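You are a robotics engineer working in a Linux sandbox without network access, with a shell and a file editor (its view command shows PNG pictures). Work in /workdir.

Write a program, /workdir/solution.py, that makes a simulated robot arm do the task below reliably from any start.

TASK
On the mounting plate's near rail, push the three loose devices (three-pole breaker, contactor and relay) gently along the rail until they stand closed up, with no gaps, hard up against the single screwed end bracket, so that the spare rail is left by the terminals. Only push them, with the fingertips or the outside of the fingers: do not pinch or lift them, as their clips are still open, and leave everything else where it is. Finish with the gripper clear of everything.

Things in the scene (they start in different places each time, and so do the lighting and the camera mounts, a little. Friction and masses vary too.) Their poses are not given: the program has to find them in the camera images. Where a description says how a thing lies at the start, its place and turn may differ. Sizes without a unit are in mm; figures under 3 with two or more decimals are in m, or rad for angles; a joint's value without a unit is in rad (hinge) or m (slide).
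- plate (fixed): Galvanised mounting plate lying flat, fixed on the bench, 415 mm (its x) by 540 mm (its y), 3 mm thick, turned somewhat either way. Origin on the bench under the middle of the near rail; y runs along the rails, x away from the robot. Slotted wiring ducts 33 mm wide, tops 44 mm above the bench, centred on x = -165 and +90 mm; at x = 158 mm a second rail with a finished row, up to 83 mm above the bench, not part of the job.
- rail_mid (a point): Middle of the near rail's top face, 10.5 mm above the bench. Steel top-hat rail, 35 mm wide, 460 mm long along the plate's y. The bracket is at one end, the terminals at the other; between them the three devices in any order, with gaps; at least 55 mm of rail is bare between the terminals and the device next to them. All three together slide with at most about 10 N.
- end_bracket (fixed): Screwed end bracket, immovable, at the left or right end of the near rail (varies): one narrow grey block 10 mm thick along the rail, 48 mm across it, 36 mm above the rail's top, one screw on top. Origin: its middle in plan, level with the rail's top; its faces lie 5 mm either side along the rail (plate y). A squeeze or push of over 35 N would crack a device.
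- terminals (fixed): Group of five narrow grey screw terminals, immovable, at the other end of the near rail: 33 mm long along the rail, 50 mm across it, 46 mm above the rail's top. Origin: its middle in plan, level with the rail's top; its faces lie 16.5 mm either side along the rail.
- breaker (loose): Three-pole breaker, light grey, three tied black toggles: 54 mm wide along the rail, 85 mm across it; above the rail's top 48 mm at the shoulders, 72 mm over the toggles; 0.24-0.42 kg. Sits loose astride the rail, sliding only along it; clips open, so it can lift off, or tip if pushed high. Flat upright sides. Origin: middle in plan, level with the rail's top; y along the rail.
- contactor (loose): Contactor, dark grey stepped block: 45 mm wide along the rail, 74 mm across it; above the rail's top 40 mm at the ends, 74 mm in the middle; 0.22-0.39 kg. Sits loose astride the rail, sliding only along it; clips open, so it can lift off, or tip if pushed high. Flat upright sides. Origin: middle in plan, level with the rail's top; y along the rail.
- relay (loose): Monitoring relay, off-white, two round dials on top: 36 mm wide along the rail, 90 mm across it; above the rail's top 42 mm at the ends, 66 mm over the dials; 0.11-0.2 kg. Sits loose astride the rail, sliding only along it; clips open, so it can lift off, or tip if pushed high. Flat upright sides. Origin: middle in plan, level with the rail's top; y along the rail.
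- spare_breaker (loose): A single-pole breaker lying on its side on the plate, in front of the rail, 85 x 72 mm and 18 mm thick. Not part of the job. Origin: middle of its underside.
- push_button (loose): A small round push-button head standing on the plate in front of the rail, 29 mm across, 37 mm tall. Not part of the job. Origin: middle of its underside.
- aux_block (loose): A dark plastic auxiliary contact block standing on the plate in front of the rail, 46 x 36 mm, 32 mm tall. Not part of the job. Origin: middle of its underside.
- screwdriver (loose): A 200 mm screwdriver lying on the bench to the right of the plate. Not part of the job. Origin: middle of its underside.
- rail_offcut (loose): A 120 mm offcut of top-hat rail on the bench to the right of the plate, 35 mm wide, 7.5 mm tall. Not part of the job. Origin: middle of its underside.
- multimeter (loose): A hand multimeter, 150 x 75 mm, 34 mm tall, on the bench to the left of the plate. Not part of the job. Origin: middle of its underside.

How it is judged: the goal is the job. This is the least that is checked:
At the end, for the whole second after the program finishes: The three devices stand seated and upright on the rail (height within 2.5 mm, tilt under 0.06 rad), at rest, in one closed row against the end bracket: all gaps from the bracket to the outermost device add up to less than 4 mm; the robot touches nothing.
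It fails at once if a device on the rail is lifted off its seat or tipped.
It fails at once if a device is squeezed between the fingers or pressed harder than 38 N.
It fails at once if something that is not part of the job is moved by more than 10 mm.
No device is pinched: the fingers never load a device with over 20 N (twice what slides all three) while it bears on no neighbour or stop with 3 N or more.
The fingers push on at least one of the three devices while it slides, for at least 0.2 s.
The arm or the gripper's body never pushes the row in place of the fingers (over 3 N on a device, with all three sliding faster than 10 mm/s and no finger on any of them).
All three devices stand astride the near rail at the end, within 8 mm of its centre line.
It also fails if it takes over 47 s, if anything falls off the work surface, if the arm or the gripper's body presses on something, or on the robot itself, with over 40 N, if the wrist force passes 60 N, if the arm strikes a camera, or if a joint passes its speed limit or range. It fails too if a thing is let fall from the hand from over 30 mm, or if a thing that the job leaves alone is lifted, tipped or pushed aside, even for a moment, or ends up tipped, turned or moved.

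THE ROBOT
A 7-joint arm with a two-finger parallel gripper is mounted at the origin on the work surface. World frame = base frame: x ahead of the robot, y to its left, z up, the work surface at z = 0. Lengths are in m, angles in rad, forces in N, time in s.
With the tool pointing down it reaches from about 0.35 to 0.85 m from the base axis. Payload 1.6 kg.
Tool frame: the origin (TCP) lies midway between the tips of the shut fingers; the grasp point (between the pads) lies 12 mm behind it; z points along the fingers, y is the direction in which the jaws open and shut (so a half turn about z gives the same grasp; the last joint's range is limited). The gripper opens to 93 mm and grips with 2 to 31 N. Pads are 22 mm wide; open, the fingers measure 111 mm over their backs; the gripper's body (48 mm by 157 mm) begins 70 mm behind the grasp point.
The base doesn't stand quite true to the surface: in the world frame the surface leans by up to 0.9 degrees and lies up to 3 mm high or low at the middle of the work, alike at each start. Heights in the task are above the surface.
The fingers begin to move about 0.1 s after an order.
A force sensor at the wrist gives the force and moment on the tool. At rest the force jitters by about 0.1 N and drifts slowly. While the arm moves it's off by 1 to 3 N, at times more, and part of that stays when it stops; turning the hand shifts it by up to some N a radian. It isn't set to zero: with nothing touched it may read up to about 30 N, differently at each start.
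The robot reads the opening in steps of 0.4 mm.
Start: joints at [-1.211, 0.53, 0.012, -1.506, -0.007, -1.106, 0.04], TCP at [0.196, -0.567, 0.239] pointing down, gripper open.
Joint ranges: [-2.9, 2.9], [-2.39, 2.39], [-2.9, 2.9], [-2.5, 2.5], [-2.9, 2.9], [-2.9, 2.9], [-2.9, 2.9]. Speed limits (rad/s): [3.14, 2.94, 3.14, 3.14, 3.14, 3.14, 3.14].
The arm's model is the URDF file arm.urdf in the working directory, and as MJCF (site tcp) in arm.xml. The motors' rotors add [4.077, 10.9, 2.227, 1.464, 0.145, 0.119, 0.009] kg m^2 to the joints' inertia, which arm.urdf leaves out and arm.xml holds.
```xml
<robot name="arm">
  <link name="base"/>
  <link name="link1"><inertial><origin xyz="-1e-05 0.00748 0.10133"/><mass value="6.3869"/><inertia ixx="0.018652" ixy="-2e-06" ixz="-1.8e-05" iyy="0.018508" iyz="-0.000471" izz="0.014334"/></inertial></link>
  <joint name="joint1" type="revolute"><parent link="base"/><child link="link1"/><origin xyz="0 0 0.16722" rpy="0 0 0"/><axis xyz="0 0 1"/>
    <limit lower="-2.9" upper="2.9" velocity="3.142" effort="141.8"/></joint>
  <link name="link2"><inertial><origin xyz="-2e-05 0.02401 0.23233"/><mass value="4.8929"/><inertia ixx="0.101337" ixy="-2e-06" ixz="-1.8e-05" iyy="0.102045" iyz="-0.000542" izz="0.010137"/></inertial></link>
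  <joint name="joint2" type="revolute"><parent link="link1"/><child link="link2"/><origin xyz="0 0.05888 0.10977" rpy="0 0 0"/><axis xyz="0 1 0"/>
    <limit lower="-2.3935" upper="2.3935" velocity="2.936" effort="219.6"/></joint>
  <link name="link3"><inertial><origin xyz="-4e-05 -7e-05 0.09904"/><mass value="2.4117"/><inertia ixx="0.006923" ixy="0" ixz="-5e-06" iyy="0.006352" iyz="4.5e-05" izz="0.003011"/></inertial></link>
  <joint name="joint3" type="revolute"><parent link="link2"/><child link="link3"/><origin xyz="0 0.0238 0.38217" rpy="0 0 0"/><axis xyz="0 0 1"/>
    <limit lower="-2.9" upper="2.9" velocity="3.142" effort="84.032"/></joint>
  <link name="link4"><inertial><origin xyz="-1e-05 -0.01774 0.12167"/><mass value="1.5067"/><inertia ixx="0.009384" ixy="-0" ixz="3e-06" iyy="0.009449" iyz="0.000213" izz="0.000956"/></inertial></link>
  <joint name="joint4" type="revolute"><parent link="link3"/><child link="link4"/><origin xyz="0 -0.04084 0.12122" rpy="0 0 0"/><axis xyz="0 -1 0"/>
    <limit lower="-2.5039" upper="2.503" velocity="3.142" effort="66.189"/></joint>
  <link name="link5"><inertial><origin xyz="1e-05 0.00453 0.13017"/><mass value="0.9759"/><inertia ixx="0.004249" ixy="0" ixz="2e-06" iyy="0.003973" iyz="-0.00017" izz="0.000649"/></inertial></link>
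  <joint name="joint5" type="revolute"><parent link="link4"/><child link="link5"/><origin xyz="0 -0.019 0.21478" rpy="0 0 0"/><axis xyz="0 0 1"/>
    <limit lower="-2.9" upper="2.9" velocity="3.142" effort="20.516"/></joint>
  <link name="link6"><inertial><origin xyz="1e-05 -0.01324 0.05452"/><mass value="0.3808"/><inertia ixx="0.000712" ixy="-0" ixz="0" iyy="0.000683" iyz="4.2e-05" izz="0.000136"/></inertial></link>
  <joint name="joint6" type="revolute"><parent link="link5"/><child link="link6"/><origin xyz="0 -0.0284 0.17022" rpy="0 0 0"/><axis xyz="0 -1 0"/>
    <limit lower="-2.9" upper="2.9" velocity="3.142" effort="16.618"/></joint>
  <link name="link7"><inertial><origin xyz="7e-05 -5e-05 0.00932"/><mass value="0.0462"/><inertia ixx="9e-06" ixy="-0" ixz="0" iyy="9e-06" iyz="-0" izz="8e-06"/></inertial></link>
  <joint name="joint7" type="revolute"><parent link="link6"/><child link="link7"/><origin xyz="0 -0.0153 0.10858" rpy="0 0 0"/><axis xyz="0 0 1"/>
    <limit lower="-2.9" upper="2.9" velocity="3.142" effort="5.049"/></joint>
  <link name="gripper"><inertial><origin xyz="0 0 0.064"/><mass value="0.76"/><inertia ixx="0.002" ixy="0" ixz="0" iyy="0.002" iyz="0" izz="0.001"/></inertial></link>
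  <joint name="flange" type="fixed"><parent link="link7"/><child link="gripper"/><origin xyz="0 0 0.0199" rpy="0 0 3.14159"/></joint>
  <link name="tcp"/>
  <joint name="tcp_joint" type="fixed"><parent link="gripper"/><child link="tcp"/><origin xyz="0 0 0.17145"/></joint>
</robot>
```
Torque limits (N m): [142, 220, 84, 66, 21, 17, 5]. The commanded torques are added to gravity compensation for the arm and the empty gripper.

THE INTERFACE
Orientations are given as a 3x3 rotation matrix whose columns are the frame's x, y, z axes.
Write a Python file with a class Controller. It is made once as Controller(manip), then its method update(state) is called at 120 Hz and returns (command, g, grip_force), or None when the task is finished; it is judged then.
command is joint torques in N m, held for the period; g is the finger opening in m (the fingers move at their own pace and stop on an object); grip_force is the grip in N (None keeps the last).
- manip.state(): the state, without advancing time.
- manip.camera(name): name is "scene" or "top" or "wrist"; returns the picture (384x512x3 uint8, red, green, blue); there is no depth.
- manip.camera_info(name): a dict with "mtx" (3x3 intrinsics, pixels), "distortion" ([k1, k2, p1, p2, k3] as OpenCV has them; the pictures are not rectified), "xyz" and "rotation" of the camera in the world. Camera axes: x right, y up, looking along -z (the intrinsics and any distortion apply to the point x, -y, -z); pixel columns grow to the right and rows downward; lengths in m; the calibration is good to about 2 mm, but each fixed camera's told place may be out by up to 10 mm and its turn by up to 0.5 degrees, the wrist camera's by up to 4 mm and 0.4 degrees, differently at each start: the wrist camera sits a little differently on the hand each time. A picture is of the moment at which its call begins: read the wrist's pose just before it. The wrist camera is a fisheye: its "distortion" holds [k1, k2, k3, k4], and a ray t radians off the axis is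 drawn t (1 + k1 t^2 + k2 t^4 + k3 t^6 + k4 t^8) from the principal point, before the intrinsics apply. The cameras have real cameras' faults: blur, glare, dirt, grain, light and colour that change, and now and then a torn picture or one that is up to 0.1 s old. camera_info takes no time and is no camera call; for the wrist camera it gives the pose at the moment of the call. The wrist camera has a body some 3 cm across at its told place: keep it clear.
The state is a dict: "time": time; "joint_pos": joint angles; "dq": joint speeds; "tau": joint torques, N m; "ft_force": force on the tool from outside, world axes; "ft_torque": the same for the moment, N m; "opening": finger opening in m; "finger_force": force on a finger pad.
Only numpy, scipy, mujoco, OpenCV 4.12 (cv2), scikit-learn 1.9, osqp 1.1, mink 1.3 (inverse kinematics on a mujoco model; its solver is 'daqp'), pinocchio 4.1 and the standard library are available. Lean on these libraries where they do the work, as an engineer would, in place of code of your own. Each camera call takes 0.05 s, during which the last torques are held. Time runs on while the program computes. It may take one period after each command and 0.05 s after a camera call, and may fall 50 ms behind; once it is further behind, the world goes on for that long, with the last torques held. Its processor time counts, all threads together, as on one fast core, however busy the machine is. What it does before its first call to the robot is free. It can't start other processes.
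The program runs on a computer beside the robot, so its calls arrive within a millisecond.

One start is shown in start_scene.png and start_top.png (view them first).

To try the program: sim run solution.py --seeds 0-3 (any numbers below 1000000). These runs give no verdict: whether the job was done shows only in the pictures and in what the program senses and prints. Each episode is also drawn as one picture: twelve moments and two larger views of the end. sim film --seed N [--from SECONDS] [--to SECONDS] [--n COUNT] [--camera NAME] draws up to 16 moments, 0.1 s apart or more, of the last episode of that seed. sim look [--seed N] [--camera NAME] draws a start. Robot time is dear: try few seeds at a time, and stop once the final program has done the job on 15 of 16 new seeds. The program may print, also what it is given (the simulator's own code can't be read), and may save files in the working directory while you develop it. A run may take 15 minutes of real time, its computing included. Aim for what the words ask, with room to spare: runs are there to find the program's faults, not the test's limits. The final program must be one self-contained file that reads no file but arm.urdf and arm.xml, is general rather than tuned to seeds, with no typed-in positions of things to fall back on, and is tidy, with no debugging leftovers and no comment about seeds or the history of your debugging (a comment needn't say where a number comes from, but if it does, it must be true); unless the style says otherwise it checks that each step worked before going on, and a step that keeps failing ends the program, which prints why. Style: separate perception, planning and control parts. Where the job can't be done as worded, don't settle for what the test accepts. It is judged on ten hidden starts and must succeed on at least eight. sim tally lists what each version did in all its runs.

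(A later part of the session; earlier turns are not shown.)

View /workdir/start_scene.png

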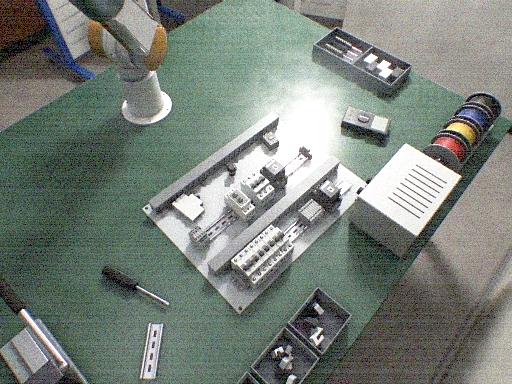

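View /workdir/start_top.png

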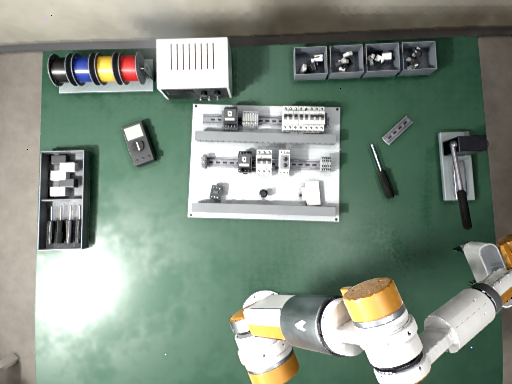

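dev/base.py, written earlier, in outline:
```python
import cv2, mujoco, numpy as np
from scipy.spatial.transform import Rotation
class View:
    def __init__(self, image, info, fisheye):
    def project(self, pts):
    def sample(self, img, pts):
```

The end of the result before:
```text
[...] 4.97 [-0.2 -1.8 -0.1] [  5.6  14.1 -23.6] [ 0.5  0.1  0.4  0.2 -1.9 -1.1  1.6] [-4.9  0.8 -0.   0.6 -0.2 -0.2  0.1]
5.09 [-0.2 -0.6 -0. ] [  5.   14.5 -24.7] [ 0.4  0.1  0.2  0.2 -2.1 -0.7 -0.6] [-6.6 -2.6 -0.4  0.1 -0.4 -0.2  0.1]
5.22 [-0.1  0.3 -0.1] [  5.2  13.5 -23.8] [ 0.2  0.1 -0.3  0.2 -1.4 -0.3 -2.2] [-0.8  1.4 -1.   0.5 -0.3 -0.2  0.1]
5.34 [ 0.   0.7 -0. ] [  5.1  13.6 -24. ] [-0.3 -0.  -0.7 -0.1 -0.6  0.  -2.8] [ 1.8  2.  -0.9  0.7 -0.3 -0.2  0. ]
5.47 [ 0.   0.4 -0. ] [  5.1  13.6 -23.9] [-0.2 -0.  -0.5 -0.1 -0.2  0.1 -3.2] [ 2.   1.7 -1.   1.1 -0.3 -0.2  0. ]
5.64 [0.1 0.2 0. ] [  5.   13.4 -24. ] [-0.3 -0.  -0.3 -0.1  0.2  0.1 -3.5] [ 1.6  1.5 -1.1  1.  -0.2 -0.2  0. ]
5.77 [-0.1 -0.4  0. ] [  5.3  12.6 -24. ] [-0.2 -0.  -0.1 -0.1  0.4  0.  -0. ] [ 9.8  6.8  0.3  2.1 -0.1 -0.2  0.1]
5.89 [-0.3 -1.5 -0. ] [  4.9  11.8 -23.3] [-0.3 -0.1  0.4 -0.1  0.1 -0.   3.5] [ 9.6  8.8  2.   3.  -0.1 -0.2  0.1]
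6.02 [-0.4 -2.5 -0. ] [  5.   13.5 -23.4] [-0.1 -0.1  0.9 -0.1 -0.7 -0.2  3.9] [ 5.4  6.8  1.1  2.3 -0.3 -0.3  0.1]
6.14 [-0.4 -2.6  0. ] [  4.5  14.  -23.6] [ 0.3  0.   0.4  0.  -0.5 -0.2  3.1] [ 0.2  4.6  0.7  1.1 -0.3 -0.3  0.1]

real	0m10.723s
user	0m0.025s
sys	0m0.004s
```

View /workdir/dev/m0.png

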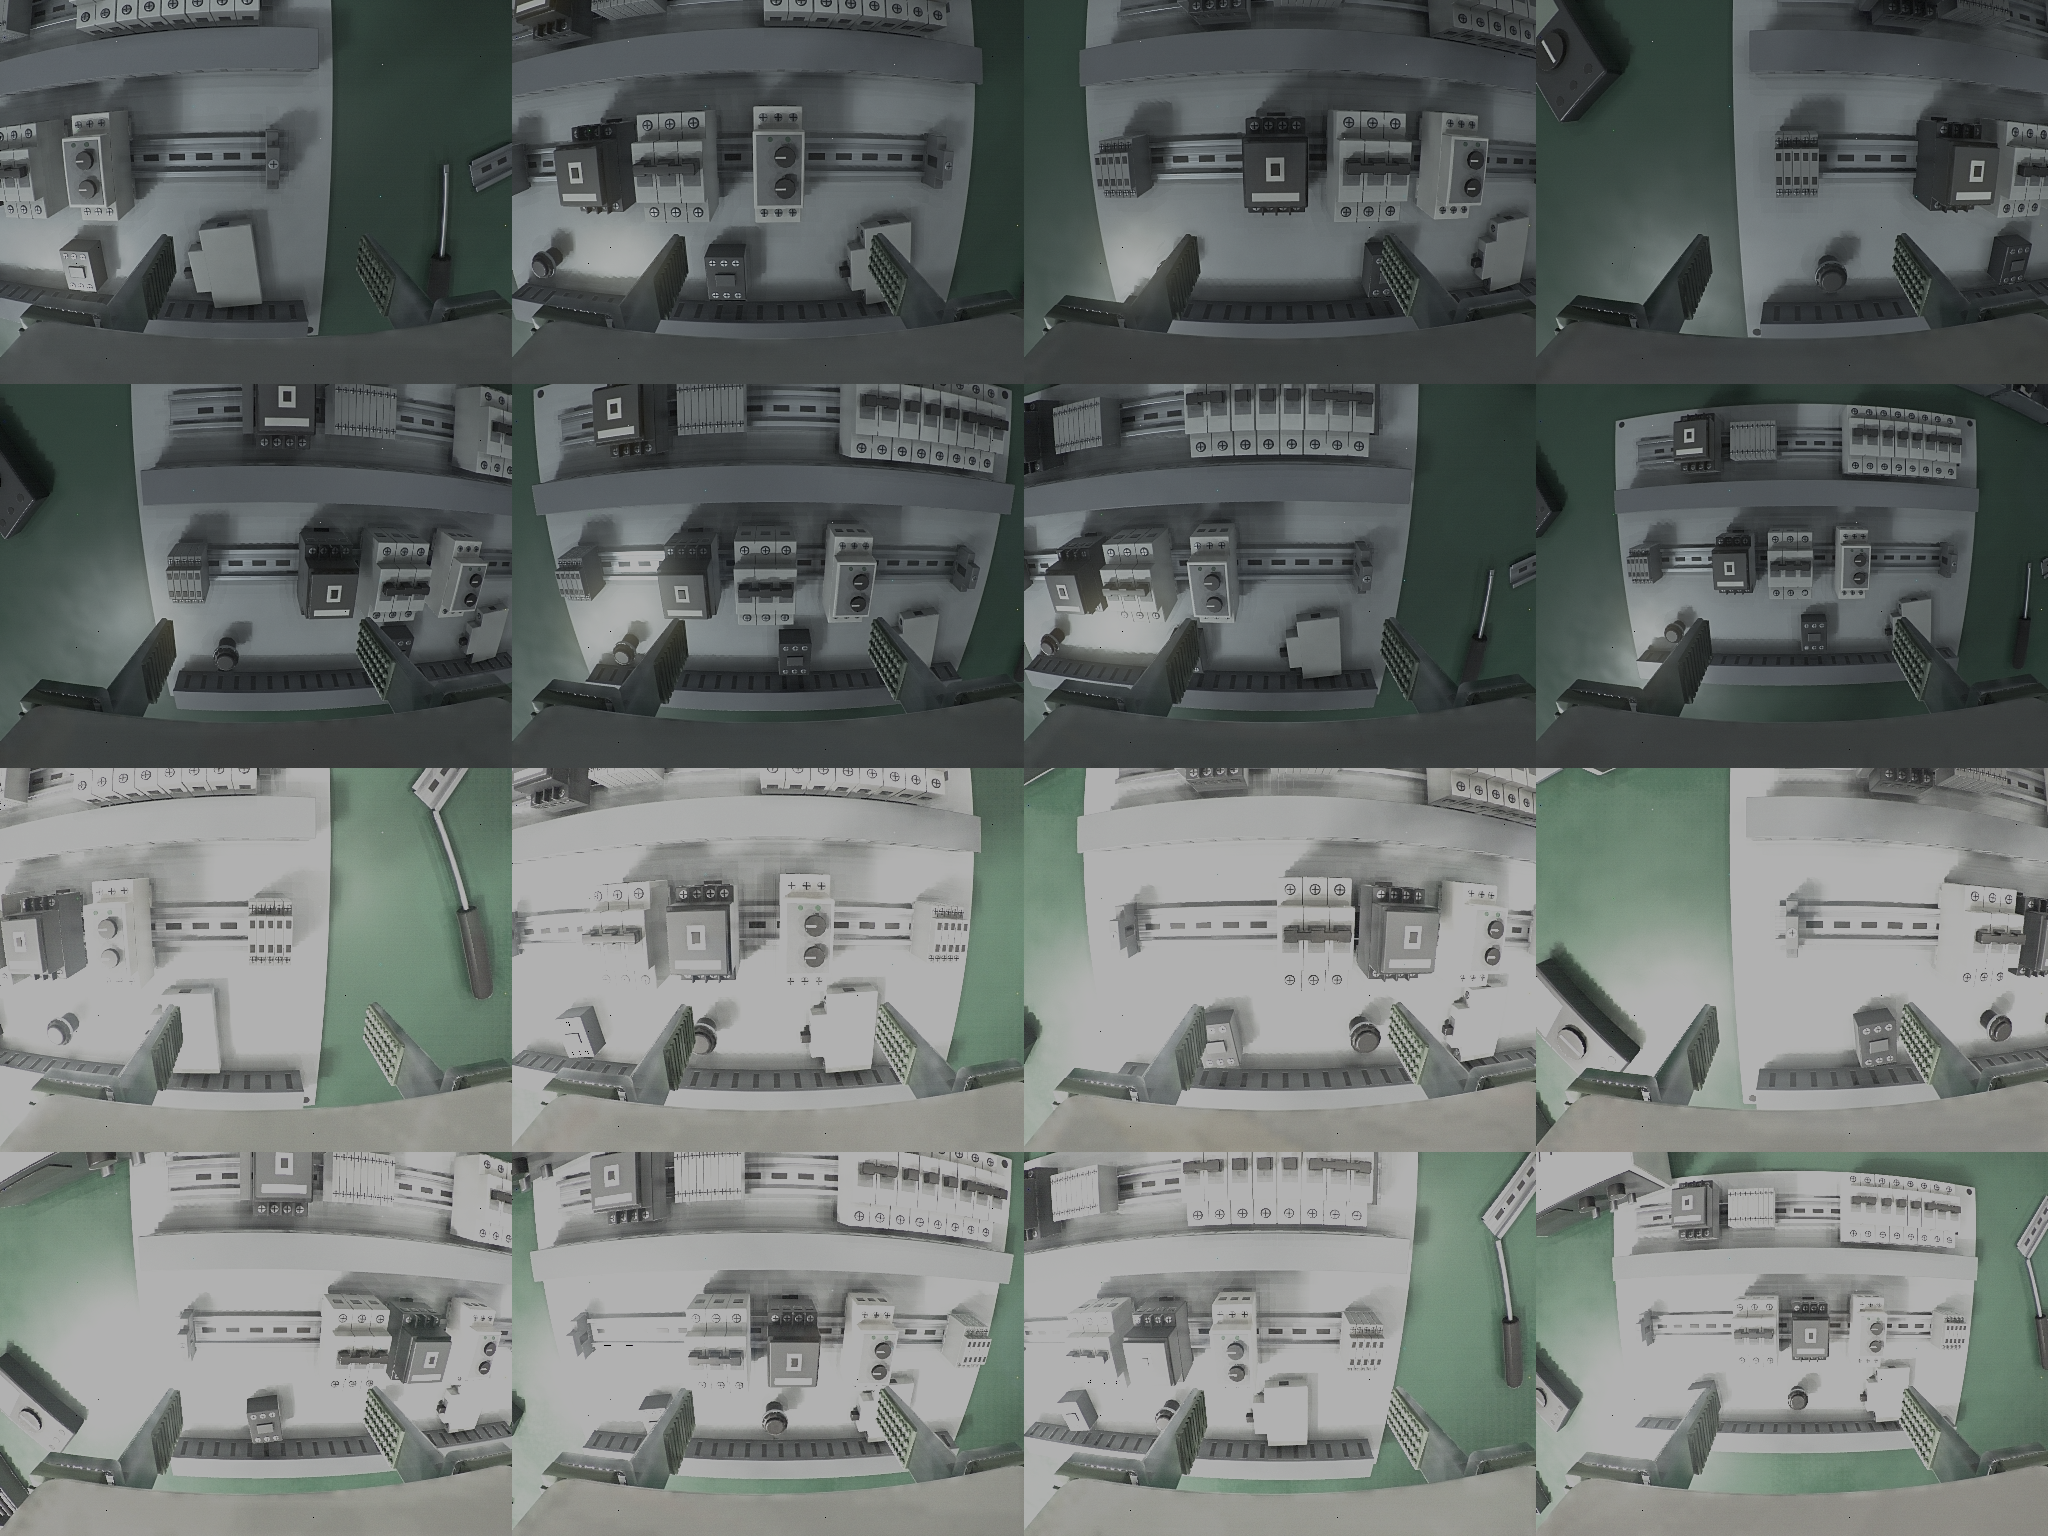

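```bash
cd /workdir; cat > dev/ortho.py <<'E'
import sys,pickle; sys.path.insert(0,'dev')
from base import *
from scipy.optimize import least_squares
np.set_printoptions(precision=4,suppress=True,linewidth=200)
def load(f):
    D=pickle.load(open(f,'rb')); V=[View(s[1],s[2],True) for s in D['shots'] if s[0]=='wrist']
    for v in V: v.gray=cv2.cvtColor(v.image,cv2.COLOR_RGB2GRAY).astype(np.float32)
    _,c,t=D['coarse']; return V,np.r_[c,0],Rotation.from_euler('z',t).as_matrix()
def ortho(v,o,R,z,x0,x1,y0,y1,s):
    X,Y=np.meshgrid(np.arange(x1,x0,-s),np.arange(y1,y0,-s),indexing='ij')
    return v.sample(v.gray,np.stack([X,Y,0*X+z],-1)*1e-3@R.T+o)
if __name__=='__main__':
    V,o,R=load(sys.argv[1]); rows=[]
    for v in V:
        im=ortho(v,o,R,10.5,-30,30,-290,290,1/3); im=np.clip(im*2,0,255).astype(np.uint8); im=cv2.cvtColor(im,8)
        im[90,::6]=(0,0,255); im[::3,60::150]=(0,255,255); rows.append(im)
    cv2.imwrite('dev/m0.png',np.vstack(rows))
    cv2.imwrite('dev/m1.png',np.vstack([np.hstack([cv2.resize(np.clip(V[i].image[90:240,a:a+240,::-1]*1.8,0,255).astype(np.uint8),None,fx=4,fy=4,interpolation=cv2.INTER_CUBIC) for i,a in r]) for r in ([(0,100),(1,90)],[(2,180),(3,200)])]))
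E
ls data; python dev/ortho.py data/d_535*
```

View /workdir/dev/m0.png

View /workdir/dev/m1.png

View /workdir/pics/film_4_1.png

```text
d_535_10.pkl
d_552_-25.pkl
```

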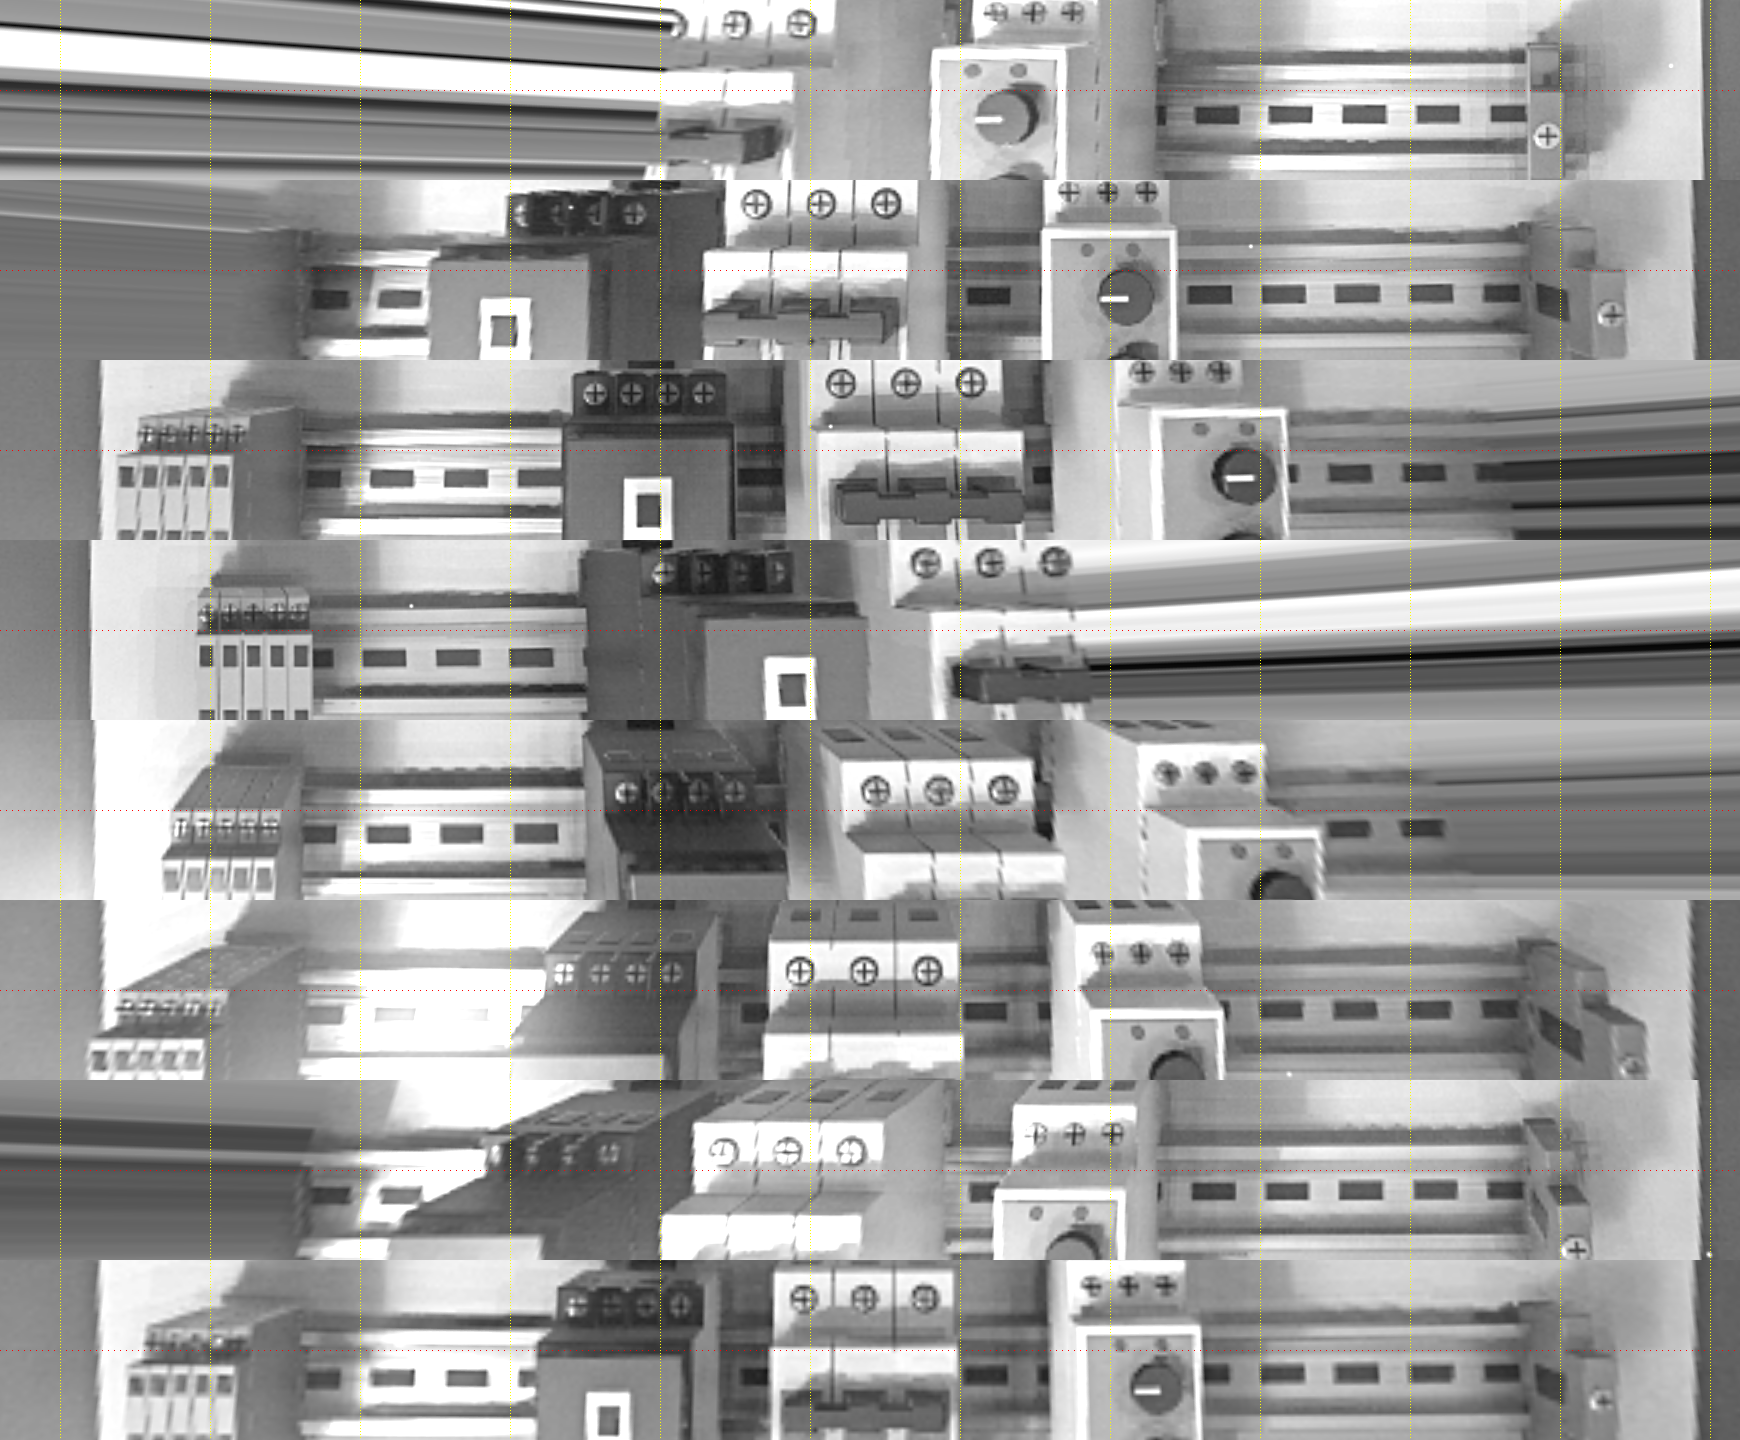

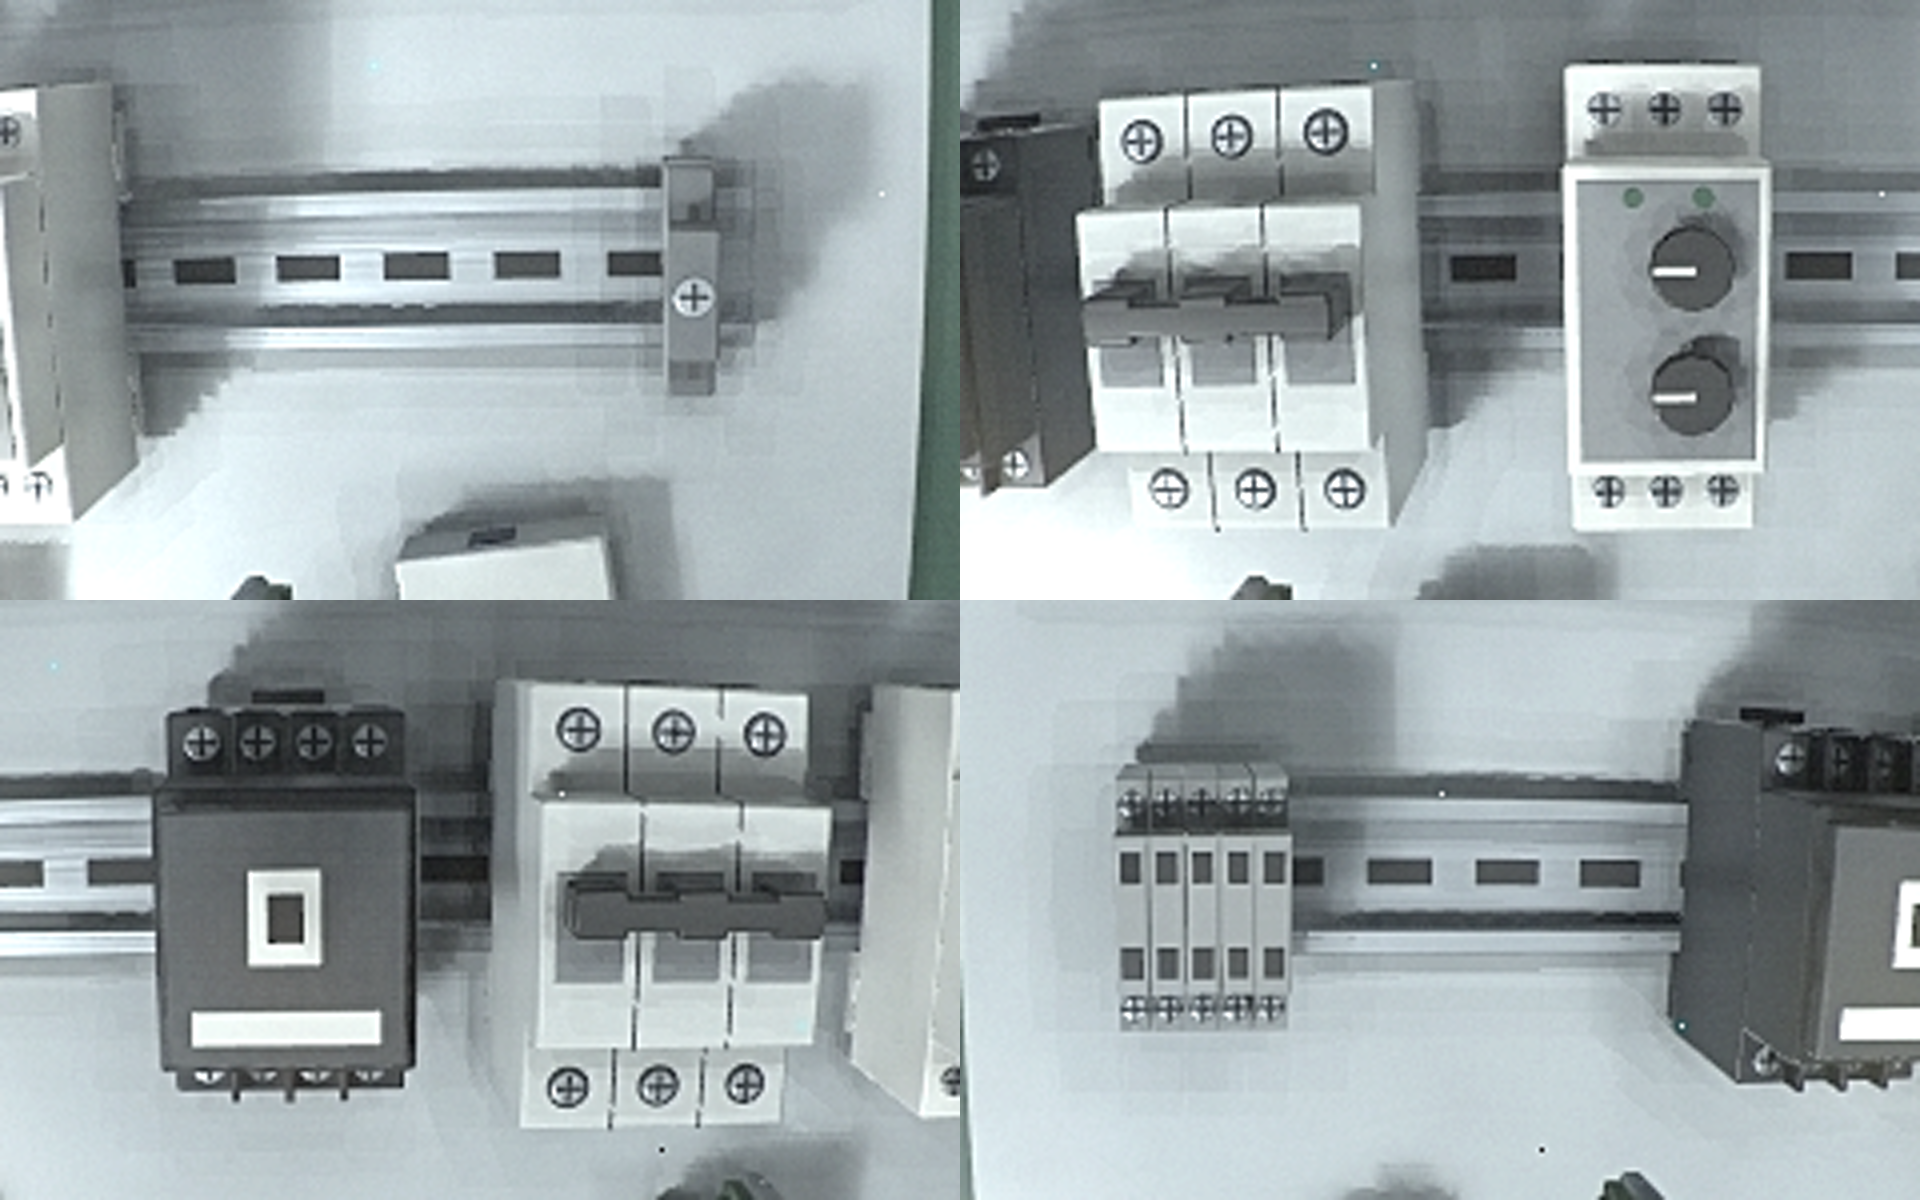

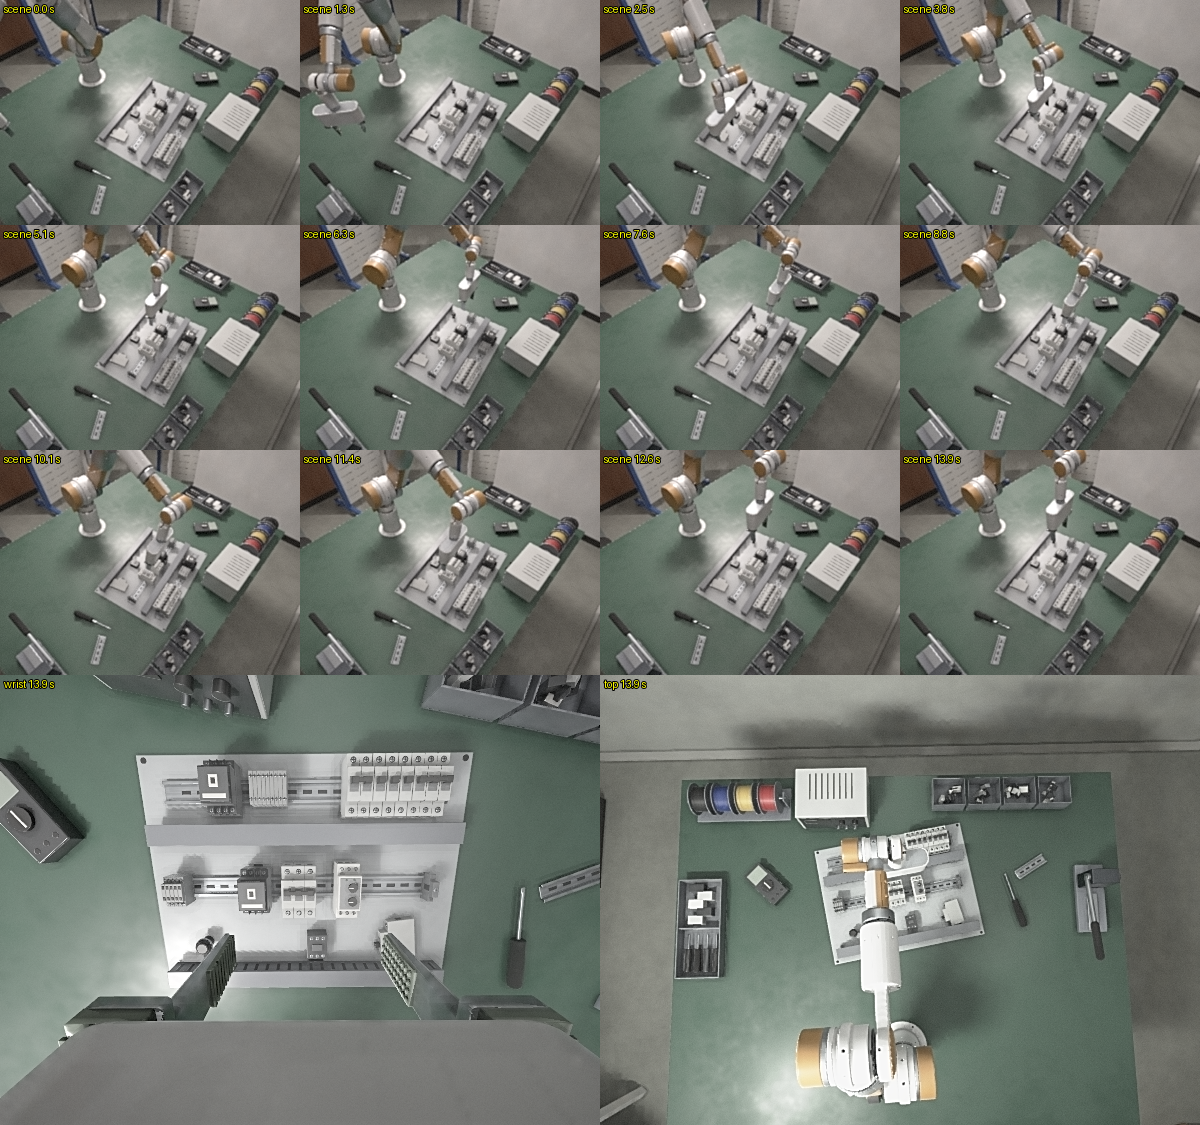

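```bash
cd /workdir; cat > dev/meas.py <<'E'
import sys; sys.path.insert(0,'dev')
from ortho import *
V,o,R=load('data/d_535_10.pkl')
def ray(v,u,w,z):
    f=lambda p:v.project(np.r_[p,z]*1e-3@R.T+o)-[u,w]
    return least_squares(f,[0.,0.]).x
crop={0:(100,0,0),1:(90,960,0),2:(180,0,600),3:(200,960,600)}
F=[('brk screw',0,693,297,5,5,[1,6,7]),('slot R',0,416,265,5,10,[1,6,7]),('slot L',3,1506,872,5,10,[2,4,7]),('flange R',0,416,195,4,10,[6]),
('relay dial1',1,1692,267,6,6,[0,2,6]),('relay dial2',1,1692,394,6,6,[0,2,6]),('relay led',1,1668,196,5,14,[0,2,6]),('relay scr',1,1664,108,4,14,[0,2,6]),('relay scr2',1,1666,490,3,14,[0,2]),
('brk scr',2,673,731,5,24,[1,5,7]),('brk scr2',2,658,1085,5,24,[1,7]),('brk bar',2,700,915,6,24,[1,5,7]),('brk face',2,685,1000,8,20,[1,5,7]),
('con win',2,285,918,10,8,[1,3,4]),('con label',2,286,1028,5,20,[1,3,4]),('con scr',2,285,741,4,20,[4,5,7]),
('term top',3,1202,915,13,15,[2,4,7]),('term scr',3,1202,803,3,15,[2,4,7])]
for n,i,u,w,hx,hy,js in F:
    a,ox,oy=crop[i]; u=a+(u-ox+.5)/4-.5; w=90+(w-oy+.5)/4-.5
    res=[]
    for j in js:
        best=[]
        for z in np.arange(-5,95,.5):
            x,y=ray(V[i],u,w,z)
            A=ortho(V[i],o,R,z,x-hx,x+hx+.01,y-hy,y+hy+.01,.5);B=ortho(V[j],o,R,z,x-hx,x+hx+.01,y-hy,y+hy+.01,.5)
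            best.append((np.corrcoef(A.ravel(),B.ravel())[0,1],x,y,z))
        res.append(np.round(max(best),1))
    print(n,*res)
rows=[]
for i,y,z in [(0,-225,46.5),(1,-78,72),(1,-78,76.5),(2,0,58.5),(2,0,82.5),(2,72,84.5),(3,206,56.5),(3,206,46.5)]:
    im=cv2.cvtColor(np.clip(ortho(V[i],o,R,z,-6-50,-6+50,y-30,y+30,1/8)*1.8,0,255).astype(np.uint8),8)
    im[::80,::4]=(0,0,255); im[::4,::80]=(0,0,255); rows.append(im)
cv2.imwrite('dev/m0.png',np.vstack([np.hstack(rows[:4]),np.hstack(rows[4:])]))
E
python dev/meas.py
```

View /workdir/dev/m0.png

```text
brk screw [   0.6   -8.  -223.5   48.5] [   0.7   -8.  -223.5   48.5] [   0.6   -8.1 -223.6   48. ]
slot R [   1.    -8.6 -163.9    5.5] [   1.    -8.6 -163.9    5.5] [   1.    -8.6 -163.9    5.5]
slot L [  1.  -10.1 136.3   5. ] [  0.9 -10.1 136.3   5. ] [  0.9 -10.1 136.3   5. ]
flange R [   1.     7.8 -165.2   11. ]
relay dial1 [  0.8   2.6 -81.7  77. ] [  0.9   2.6 -81.7  77. ] [  0.9   2.6 -81.7  77.5]
relay dial2 [  0.8 -19.5 -81.9  77.5] [  0.9 -19.6 -81.9  77. ] [  0.9 -19.2 -81.8  78.5]
relay led [  0.9  14.1 -77.8  72. ] [  0.9  14.1 -77.8  72.5] [  1.   14.  -77.8  71.5]
relay scr [  0.9  28.3 -77.7  54. ] [  0.9  28.3 -77.7  54. ] [  0.9  28.3 -77.7  53.5]
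relay scr2 [  0.6 -44.7 -78.3  55. ] [  0.9 -44.7 -78.3  55. ]
brk scr [ 0.9 25.5  1.9 59. ] [ 0.9 25.5  2.1 59.5] [ 0.9 25.5  2.1 59.5]
brk scr2 [  0.7 -42.6   1.3  60. ] [  0.8 -42.6   1.3  60. ]
brk bar [ 0.7 -6.2 -0.5 73.5] [ 0.7 -4.3  2.3 82.5] [ 0.8 -6.  -0.2 74.5]
brk face [  0.9 -21.8   1.3  73.5] [  0.9 -21.7   1.4  74. ] [  0.9 -21.8   1.3  73.5]
con win [ 0.9 -4.7 72.9 84. ] [ 0.9 -4.7 72.9 84. ] [ 1.  -4.6 72.9 84.5]
con label [  1.  -23.7  72.9  83.5] [  1.  -23.7  72.9  83.5] [  1.  -23.6  72.9  84. ]
con scr [ 0.8 22.1 73.2 52. ] [ 0.8 22.1 73.2 52. ] [ 0.8 22.1 73.2 52.5]
term top [  0.9  -9.7 206.3  57. ] [  0.8  -9.7 206.3  57. ] [  0.9  -9.7 206.3  57. ]
term scr [  0.7  10.1 206.1  48. ] [  0.7  10.1 206.1  47.5] [  0.7  10.2 206.2  49. ]
```

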